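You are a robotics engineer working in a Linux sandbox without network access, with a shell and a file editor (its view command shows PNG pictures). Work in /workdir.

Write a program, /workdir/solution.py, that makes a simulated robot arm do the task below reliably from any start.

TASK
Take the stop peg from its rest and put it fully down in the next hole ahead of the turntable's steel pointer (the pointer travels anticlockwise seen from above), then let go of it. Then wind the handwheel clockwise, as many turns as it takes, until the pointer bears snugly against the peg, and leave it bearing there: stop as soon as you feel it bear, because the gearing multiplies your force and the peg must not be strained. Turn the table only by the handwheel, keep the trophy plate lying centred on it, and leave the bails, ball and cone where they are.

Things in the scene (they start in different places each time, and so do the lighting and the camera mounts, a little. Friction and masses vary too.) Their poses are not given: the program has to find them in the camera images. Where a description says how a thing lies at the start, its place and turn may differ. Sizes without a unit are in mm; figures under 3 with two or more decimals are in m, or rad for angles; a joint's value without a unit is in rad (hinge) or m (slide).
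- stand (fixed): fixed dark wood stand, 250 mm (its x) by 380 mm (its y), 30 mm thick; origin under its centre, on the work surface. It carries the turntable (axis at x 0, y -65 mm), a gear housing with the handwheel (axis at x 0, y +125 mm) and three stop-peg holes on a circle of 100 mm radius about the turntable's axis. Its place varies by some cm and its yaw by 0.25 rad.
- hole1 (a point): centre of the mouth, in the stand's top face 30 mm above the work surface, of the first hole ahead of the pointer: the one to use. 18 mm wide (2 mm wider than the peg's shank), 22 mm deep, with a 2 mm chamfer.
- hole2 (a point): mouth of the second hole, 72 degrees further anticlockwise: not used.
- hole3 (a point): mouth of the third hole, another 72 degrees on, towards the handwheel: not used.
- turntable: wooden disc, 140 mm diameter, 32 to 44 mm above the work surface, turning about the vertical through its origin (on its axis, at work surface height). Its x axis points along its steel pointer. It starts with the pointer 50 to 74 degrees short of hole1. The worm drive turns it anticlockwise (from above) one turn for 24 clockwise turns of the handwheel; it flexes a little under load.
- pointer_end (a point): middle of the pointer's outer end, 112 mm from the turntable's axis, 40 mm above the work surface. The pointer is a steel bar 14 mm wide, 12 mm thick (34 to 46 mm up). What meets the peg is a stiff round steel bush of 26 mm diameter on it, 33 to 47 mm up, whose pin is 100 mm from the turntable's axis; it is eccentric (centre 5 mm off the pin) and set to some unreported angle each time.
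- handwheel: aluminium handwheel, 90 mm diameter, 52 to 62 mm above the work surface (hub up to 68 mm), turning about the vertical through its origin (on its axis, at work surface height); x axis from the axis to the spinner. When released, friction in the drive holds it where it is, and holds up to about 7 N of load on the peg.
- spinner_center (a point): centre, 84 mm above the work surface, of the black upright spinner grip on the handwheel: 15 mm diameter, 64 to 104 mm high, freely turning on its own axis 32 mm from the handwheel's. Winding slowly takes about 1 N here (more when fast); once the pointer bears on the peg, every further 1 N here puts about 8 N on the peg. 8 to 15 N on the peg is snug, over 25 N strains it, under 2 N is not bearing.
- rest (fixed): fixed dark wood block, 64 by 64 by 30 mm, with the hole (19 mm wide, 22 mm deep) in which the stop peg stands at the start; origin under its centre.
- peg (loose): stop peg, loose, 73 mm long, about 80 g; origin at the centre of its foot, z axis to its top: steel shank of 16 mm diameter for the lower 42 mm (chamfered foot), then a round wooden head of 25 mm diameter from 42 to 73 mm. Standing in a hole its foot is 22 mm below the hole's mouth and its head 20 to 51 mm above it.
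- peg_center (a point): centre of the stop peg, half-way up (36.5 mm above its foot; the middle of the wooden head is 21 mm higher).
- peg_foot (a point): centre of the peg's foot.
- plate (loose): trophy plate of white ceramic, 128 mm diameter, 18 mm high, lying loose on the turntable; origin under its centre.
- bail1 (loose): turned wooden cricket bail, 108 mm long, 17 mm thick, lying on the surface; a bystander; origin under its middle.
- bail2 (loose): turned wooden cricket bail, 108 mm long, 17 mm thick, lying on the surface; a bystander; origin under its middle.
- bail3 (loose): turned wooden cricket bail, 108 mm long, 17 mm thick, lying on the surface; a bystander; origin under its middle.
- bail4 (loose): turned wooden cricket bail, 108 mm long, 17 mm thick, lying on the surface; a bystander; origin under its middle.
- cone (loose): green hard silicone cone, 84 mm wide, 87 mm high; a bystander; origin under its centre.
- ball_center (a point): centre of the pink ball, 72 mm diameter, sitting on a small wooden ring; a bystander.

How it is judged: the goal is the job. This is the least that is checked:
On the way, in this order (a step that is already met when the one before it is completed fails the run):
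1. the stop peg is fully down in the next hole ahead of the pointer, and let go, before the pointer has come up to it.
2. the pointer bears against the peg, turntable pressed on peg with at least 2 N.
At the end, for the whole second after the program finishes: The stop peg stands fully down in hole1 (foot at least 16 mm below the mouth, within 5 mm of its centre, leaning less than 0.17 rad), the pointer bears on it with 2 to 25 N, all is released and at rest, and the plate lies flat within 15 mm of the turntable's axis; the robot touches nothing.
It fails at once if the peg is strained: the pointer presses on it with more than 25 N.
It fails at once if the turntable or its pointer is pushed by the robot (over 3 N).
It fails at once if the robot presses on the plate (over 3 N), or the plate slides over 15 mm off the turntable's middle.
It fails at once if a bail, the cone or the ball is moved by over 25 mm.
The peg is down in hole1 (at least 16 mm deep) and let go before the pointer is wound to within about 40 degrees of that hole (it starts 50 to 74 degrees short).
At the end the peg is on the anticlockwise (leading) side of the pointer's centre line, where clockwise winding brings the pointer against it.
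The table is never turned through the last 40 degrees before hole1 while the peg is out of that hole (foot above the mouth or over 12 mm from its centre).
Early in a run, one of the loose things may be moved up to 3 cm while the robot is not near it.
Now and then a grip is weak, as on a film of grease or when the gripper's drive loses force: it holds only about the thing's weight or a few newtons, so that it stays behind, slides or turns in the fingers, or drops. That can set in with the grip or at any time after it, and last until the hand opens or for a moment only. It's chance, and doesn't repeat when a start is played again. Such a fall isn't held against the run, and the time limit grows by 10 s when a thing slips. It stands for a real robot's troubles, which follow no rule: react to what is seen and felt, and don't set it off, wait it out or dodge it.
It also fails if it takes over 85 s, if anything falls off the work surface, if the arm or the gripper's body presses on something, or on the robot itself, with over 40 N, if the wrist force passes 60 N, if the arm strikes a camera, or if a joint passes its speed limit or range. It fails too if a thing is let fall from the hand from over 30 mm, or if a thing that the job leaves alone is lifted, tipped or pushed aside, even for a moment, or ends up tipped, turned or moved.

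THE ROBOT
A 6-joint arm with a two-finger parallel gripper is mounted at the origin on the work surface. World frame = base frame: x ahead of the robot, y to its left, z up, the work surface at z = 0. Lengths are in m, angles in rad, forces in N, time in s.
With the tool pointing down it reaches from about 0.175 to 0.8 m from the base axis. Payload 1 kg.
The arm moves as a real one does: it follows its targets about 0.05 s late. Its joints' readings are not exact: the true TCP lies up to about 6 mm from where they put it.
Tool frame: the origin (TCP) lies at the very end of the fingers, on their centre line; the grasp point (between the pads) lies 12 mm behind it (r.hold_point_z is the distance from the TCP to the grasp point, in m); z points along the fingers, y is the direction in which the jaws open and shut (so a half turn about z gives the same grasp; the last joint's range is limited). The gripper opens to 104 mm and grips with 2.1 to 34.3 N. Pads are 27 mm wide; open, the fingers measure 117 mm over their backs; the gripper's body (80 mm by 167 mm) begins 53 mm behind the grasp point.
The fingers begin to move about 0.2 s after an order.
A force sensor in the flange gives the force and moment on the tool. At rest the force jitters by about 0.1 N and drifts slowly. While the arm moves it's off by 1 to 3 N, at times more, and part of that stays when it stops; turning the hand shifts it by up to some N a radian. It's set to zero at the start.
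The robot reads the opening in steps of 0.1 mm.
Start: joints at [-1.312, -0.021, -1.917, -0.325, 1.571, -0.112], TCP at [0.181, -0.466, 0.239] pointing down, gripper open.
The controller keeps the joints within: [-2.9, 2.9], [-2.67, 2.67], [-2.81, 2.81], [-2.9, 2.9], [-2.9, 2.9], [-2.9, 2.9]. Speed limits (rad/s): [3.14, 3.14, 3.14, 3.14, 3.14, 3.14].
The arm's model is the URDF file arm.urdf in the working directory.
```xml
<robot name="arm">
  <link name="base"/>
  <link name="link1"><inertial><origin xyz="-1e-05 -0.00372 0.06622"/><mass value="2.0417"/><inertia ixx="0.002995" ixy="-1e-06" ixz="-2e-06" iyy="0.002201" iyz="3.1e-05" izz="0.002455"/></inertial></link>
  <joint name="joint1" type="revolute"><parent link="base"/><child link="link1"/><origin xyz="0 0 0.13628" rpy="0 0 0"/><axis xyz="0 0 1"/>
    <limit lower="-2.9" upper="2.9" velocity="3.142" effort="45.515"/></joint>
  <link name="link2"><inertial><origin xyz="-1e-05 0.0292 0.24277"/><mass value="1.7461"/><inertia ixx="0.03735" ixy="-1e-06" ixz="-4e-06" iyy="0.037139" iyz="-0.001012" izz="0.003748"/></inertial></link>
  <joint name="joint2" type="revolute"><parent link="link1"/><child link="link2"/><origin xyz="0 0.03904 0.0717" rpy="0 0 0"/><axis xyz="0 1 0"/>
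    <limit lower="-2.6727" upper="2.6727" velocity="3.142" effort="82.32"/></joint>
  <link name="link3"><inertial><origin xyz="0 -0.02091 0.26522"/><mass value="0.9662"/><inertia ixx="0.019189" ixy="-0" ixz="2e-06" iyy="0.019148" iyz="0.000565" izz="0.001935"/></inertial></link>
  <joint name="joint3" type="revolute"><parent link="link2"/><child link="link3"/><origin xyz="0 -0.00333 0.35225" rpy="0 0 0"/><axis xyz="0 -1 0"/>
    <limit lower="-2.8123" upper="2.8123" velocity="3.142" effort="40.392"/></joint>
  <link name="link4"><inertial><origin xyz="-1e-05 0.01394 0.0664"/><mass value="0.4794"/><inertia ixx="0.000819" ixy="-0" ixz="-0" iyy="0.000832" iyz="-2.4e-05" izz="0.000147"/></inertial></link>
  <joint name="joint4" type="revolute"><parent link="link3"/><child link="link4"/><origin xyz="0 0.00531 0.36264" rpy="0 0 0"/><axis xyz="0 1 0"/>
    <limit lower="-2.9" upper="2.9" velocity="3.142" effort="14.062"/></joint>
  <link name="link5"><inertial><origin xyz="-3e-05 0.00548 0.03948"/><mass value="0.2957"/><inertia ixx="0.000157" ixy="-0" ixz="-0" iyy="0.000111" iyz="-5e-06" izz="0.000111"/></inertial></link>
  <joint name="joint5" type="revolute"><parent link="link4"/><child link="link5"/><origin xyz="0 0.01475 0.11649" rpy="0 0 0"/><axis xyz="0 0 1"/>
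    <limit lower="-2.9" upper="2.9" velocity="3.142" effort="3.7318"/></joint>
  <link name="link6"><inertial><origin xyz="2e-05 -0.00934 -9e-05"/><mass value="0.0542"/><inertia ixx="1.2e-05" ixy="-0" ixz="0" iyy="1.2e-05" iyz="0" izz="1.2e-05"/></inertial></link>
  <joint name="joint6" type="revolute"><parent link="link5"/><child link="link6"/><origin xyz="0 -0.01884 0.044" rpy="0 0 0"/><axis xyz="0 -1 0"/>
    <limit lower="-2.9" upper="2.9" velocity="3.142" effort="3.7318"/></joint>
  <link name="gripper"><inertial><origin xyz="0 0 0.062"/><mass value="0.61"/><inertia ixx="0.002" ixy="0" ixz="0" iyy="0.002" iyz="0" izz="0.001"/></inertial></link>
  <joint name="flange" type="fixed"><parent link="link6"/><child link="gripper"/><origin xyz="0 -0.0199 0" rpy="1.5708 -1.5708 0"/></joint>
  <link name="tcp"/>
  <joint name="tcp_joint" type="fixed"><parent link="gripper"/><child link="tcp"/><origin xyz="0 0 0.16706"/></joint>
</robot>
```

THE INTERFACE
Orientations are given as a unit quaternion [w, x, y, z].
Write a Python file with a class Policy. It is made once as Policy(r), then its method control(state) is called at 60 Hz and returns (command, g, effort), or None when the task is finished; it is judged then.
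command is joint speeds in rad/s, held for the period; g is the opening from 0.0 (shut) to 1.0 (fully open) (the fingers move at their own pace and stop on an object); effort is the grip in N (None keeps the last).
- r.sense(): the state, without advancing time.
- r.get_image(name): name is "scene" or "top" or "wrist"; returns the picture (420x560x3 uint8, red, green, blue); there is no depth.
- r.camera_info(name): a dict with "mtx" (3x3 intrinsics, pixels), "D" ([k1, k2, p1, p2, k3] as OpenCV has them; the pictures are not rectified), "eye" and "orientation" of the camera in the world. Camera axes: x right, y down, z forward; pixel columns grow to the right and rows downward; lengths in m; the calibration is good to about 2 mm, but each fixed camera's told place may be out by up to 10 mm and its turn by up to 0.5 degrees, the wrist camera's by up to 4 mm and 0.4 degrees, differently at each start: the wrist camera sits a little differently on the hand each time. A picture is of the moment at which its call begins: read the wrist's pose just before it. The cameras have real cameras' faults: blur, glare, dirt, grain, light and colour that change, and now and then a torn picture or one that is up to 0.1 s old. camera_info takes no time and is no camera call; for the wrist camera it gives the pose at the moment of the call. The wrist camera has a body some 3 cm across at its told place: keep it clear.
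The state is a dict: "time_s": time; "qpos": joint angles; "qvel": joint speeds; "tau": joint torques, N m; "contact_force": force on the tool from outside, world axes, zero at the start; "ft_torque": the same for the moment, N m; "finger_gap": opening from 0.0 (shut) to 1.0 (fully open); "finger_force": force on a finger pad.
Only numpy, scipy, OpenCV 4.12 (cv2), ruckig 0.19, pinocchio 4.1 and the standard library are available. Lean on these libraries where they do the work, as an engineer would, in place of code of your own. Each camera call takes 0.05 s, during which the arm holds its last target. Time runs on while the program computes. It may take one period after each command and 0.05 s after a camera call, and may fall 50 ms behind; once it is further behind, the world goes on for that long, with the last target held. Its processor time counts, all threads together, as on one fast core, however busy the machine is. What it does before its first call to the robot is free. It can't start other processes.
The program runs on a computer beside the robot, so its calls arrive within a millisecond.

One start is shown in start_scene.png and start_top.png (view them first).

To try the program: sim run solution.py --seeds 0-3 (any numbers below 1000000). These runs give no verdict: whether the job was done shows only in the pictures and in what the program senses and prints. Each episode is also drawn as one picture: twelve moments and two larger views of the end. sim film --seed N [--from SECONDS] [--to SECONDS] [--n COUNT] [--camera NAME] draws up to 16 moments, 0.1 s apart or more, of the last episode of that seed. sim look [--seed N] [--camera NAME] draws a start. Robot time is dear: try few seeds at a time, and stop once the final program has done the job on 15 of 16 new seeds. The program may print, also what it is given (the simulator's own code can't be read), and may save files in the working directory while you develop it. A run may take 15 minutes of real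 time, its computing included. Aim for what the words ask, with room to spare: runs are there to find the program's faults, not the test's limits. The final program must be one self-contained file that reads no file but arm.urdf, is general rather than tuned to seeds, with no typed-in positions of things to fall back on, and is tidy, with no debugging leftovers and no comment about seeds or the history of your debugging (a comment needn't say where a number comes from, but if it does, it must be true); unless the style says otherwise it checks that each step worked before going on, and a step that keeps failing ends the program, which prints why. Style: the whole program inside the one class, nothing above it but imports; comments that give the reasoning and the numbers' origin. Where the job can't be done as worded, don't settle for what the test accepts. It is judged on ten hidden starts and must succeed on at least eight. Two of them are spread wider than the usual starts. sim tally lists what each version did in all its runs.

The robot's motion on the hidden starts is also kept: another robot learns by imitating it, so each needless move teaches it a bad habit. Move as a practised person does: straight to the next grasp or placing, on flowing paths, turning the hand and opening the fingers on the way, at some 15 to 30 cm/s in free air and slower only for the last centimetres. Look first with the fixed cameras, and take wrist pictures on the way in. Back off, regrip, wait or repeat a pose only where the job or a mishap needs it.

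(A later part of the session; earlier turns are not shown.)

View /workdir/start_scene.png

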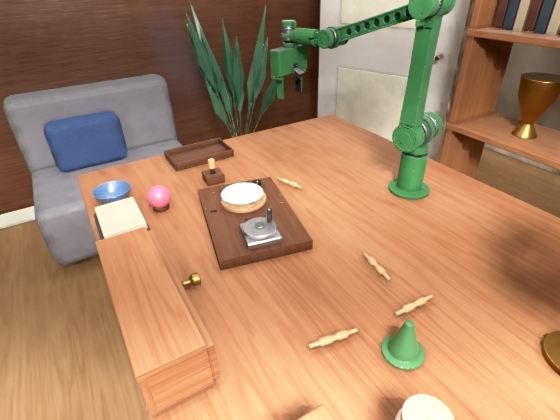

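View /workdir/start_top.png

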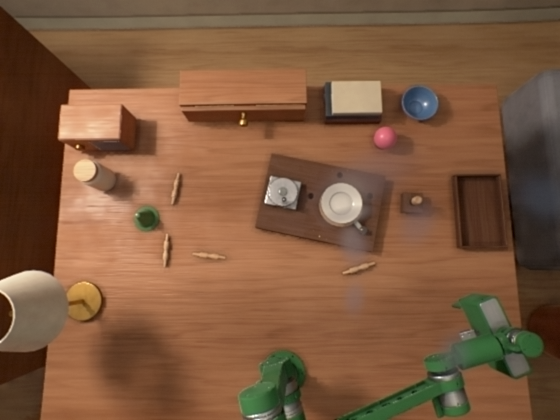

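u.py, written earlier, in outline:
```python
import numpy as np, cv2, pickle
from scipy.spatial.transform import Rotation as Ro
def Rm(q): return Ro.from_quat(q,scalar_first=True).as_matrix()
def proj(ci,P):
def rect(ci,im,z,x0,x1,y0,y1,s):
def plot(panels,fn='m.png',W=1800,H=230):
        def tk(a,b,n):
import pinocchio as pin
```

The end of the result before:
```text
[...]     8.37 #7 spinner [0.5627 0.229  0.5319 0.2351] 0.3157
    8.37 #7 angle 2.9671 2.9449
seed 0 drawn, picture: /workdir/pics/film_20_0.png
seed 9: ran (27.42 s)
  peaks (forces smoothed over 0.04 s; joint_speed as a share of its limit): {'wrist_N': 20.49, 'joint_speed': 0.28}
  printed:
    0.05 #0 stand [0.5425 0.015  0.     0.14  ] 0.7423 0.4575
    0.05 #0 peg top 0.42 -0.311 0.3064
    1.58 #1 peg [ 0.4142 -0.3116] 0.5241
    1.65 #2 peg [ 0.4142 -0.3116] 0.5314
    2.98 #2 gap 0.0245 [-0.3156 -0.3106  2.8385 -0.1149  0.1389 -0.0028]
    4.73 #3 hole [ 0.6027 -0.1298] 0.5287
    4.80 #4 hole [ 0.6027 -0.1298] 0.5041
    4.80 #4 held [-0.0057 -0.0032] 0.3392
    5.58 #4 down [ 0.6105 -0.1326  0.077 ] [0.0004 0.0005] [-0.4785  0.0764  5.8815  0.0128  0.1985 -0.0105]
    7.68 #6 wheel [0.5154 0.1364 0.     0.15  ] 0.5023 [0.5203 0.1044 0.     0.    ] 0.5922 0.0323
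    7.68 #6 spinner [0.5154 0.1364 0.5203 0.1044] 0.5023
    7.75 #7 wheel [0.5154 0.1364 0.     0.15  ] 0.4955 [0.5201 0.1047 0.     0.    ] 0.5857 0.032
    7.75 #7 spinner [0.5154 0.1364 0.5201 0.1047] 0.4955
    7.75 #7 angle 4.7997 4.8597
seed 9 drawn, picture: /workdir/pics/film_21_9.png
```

```bash
cd /workdir; cat > sh.py <<'E'
from u import *
import sys
rows=[]
for s in sys.argv[2:]:
    p,log=pickle.load(open(f'd/r_{s}.pkl','rb'))
    rows.append(np.hstack([p[int(k)][2][...,::-1] for k in sys.argv[1].split(',')]))
cv2.imwrite('m.png',np.vstack(rows))
E
python sh.py 2,4,5,7 0 9
cat > pl.py <<'E'
from u import *
import sys
p,log=pickle.load(open(f'd/r_{sys.argv[1]}.pkl','rb'));a,b=map(float,sys.argv[2:4])
log=[l for l in log[1:] if a<l['time_s']<b];t=[l['time_s'] for l in log]
X=np.array([fk(l['qpos']).translation for l in log]);Q=np.array([l['pose'][:3] for l in log])
W=np.array([np.r_[l['contact_force'],l['ft_torque']]-l['zero'] for l in log])
plot([('z',t,np.c_[X[:,2],Q[:,2]]),('err',t,np.clip(1e3*(X-Q),-6,6)),('F',t,W[:,:3]),('M',t,W[:,3:]),('gap,ff',t,[[l['finger_gap']*104,l['finger_force']] for l in log])],'p.png')
E
python pl.py 0 1.5 7
```

View /workdir/m.png

View /workdir/p.png

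View /workdir/pics/film_20_0.png

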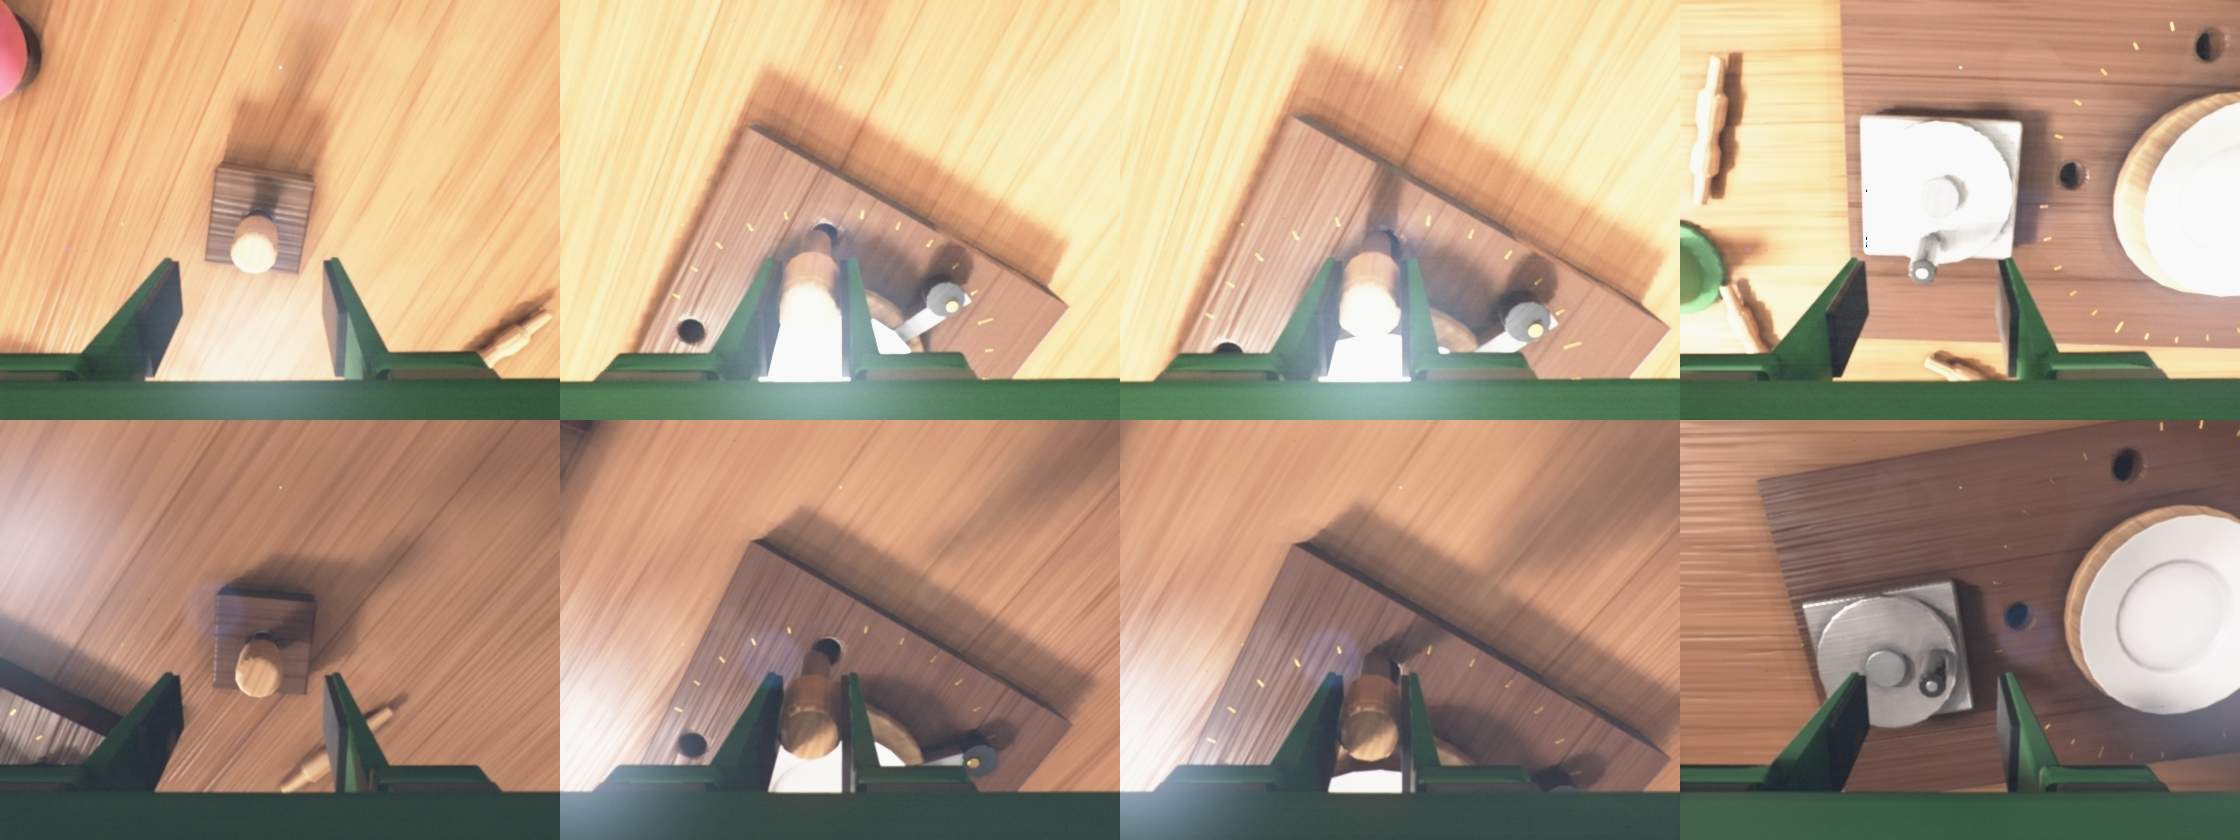

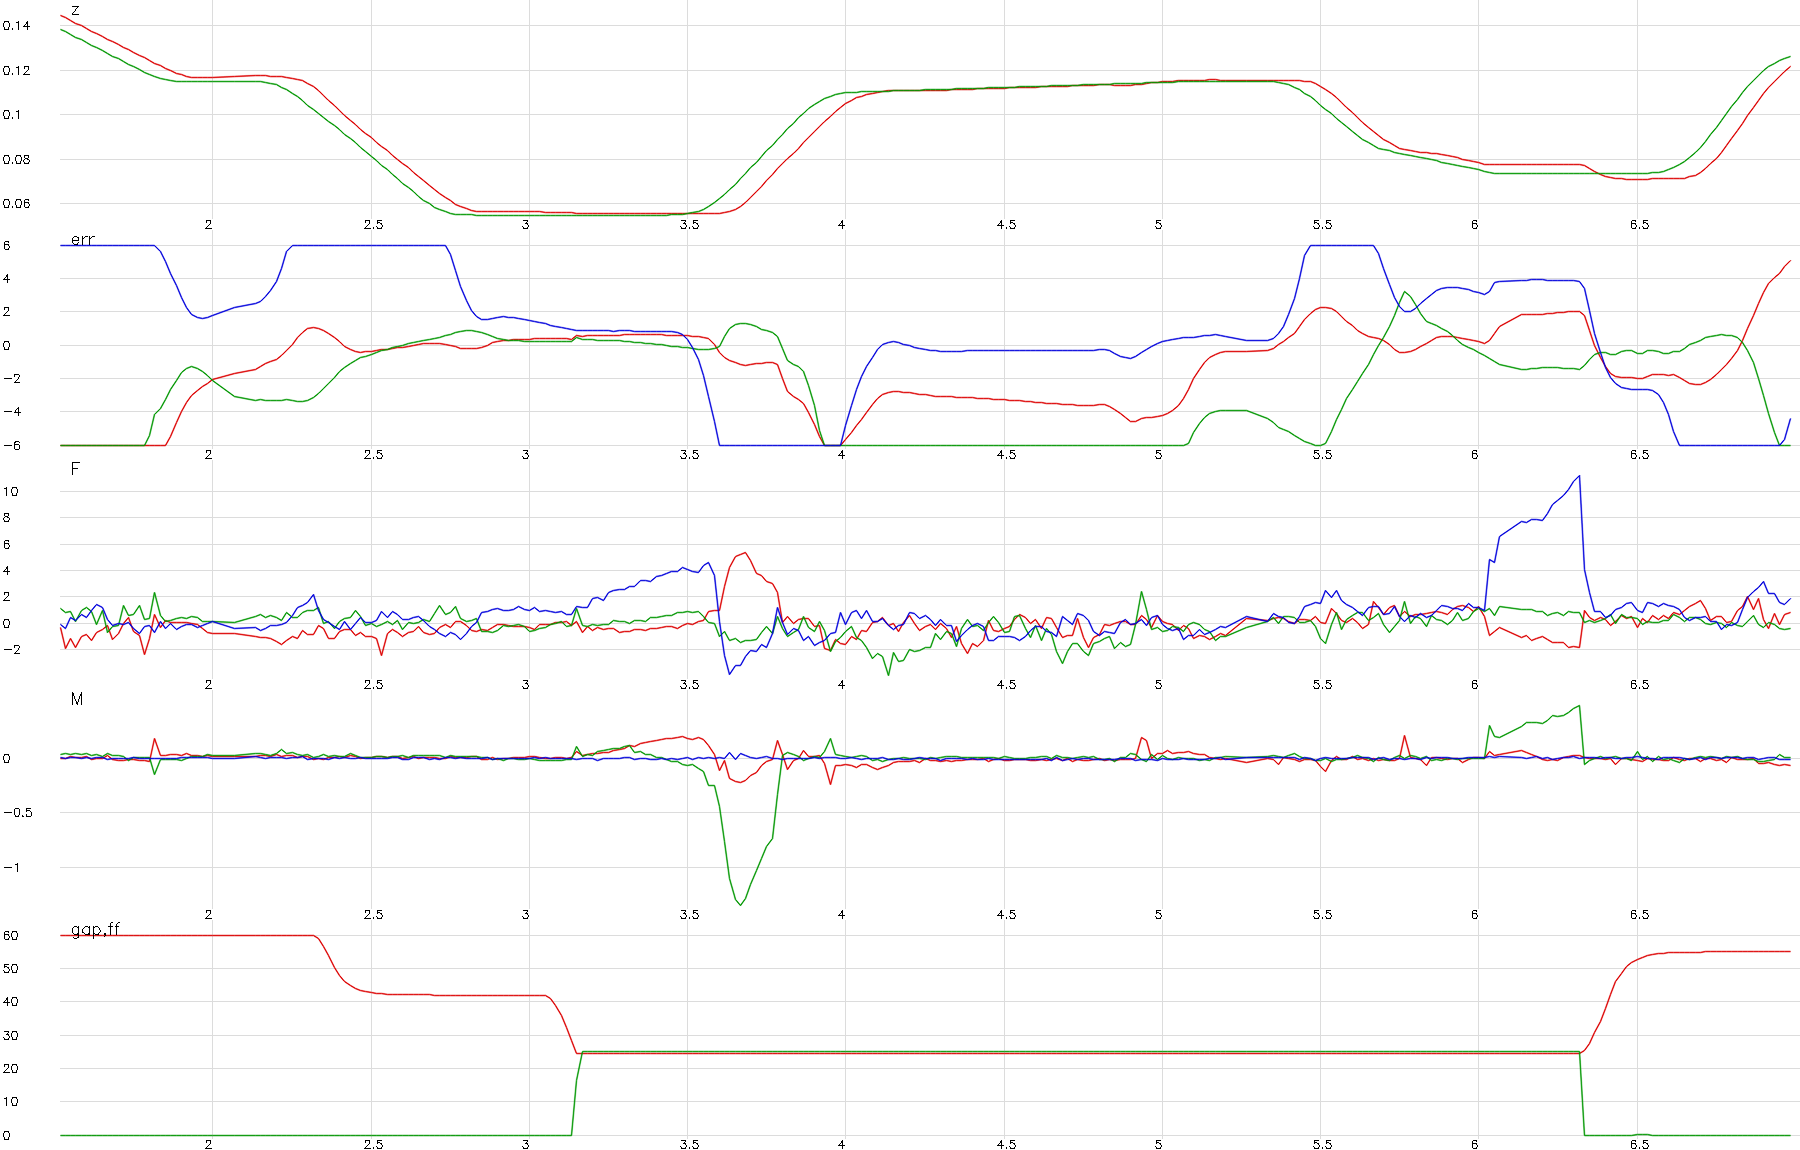

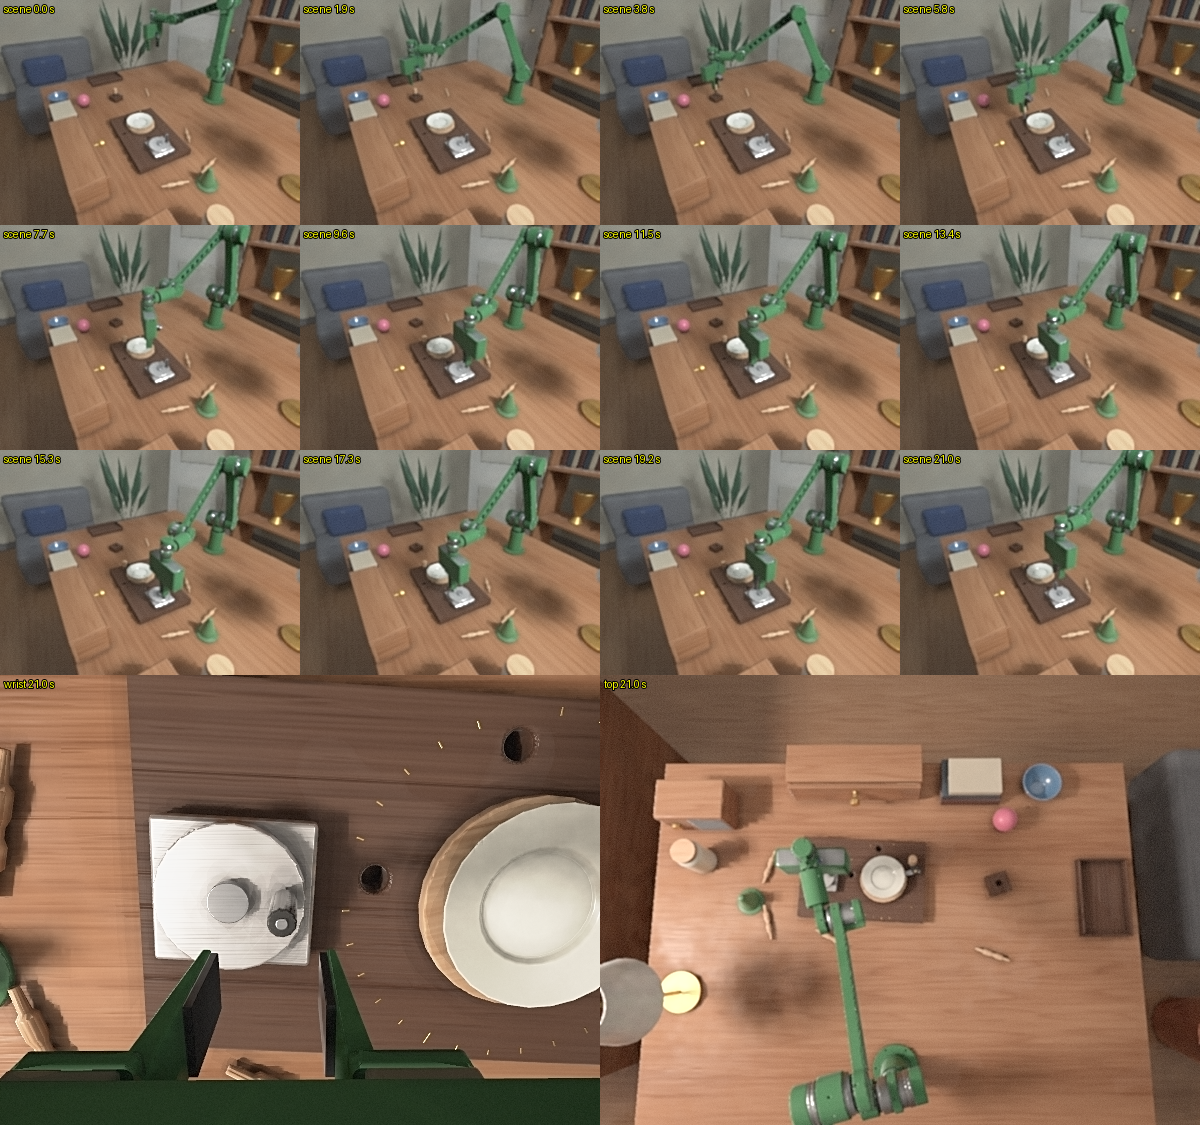

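```bash
cd /workdir; cat > pw.py <<'E'
from u import *
import sys
o=[]
for s in sys.argv[1:]:
    p,log=pickle.load(open(f'd/r_{s}.pkl','rb'))
    log=[l for l in log if l['trace'] is not None];t=[l['time_s'] for l in log]
    W=np.array([np.r_[l['contact_force'],l['ft_torque']]-l['zero'] for l in log]);T=np.array([l['trace'] for l in log])
    X=np.array([fk(l['qpos']).translation for l in log])
    r=T[:,3:5];tg=np.c_[-r[:,1],r[:,0]];Fm=np.c_[-W[:,4],W[:,3]]/.155
    d=lambda a,b:(a*b).sum(1)
    o+=[('tang F,M',t,np.clip(np.c_[d(W[:,:2],tg),d(Fm,tg)],-2,7)),('rad F,M,Fz',t,np.c_[d(W[:,:2],r),d(Fm,r),W[:,2]]),('centre mm, r-32',t,np.c_[1e3*(T[:,1:3]-T[0,1:3]),1e3*np.linalg.norm(X[:,:2]-T[:,1:3],axis=1)-32]),('radial',t,r)]
plot(o,'p.png')
E
python pw.py 0 9
python -c "
from u import *
p,log,S,P=pickle.load(open(f'd/p1_0.pkl','rb'));log=log[1:]
t=np.array([l[0]['time_s'] for l in log]);q=np.array([l[0]['qpos'] for l in log]);c=np.array([l[1] for l in log])
e=q-np.array([np.interp(t-.067,t,c[:,j]) for j in range(6)]).T
plot([('e%d mrad, cmd vel*10'%j,t,np.c_[1e3*e[:,j],10*np.gradient(c[:,j],t)]) for j in range(6)])"
```

View /workdir/p.png

View /workdir/m.png

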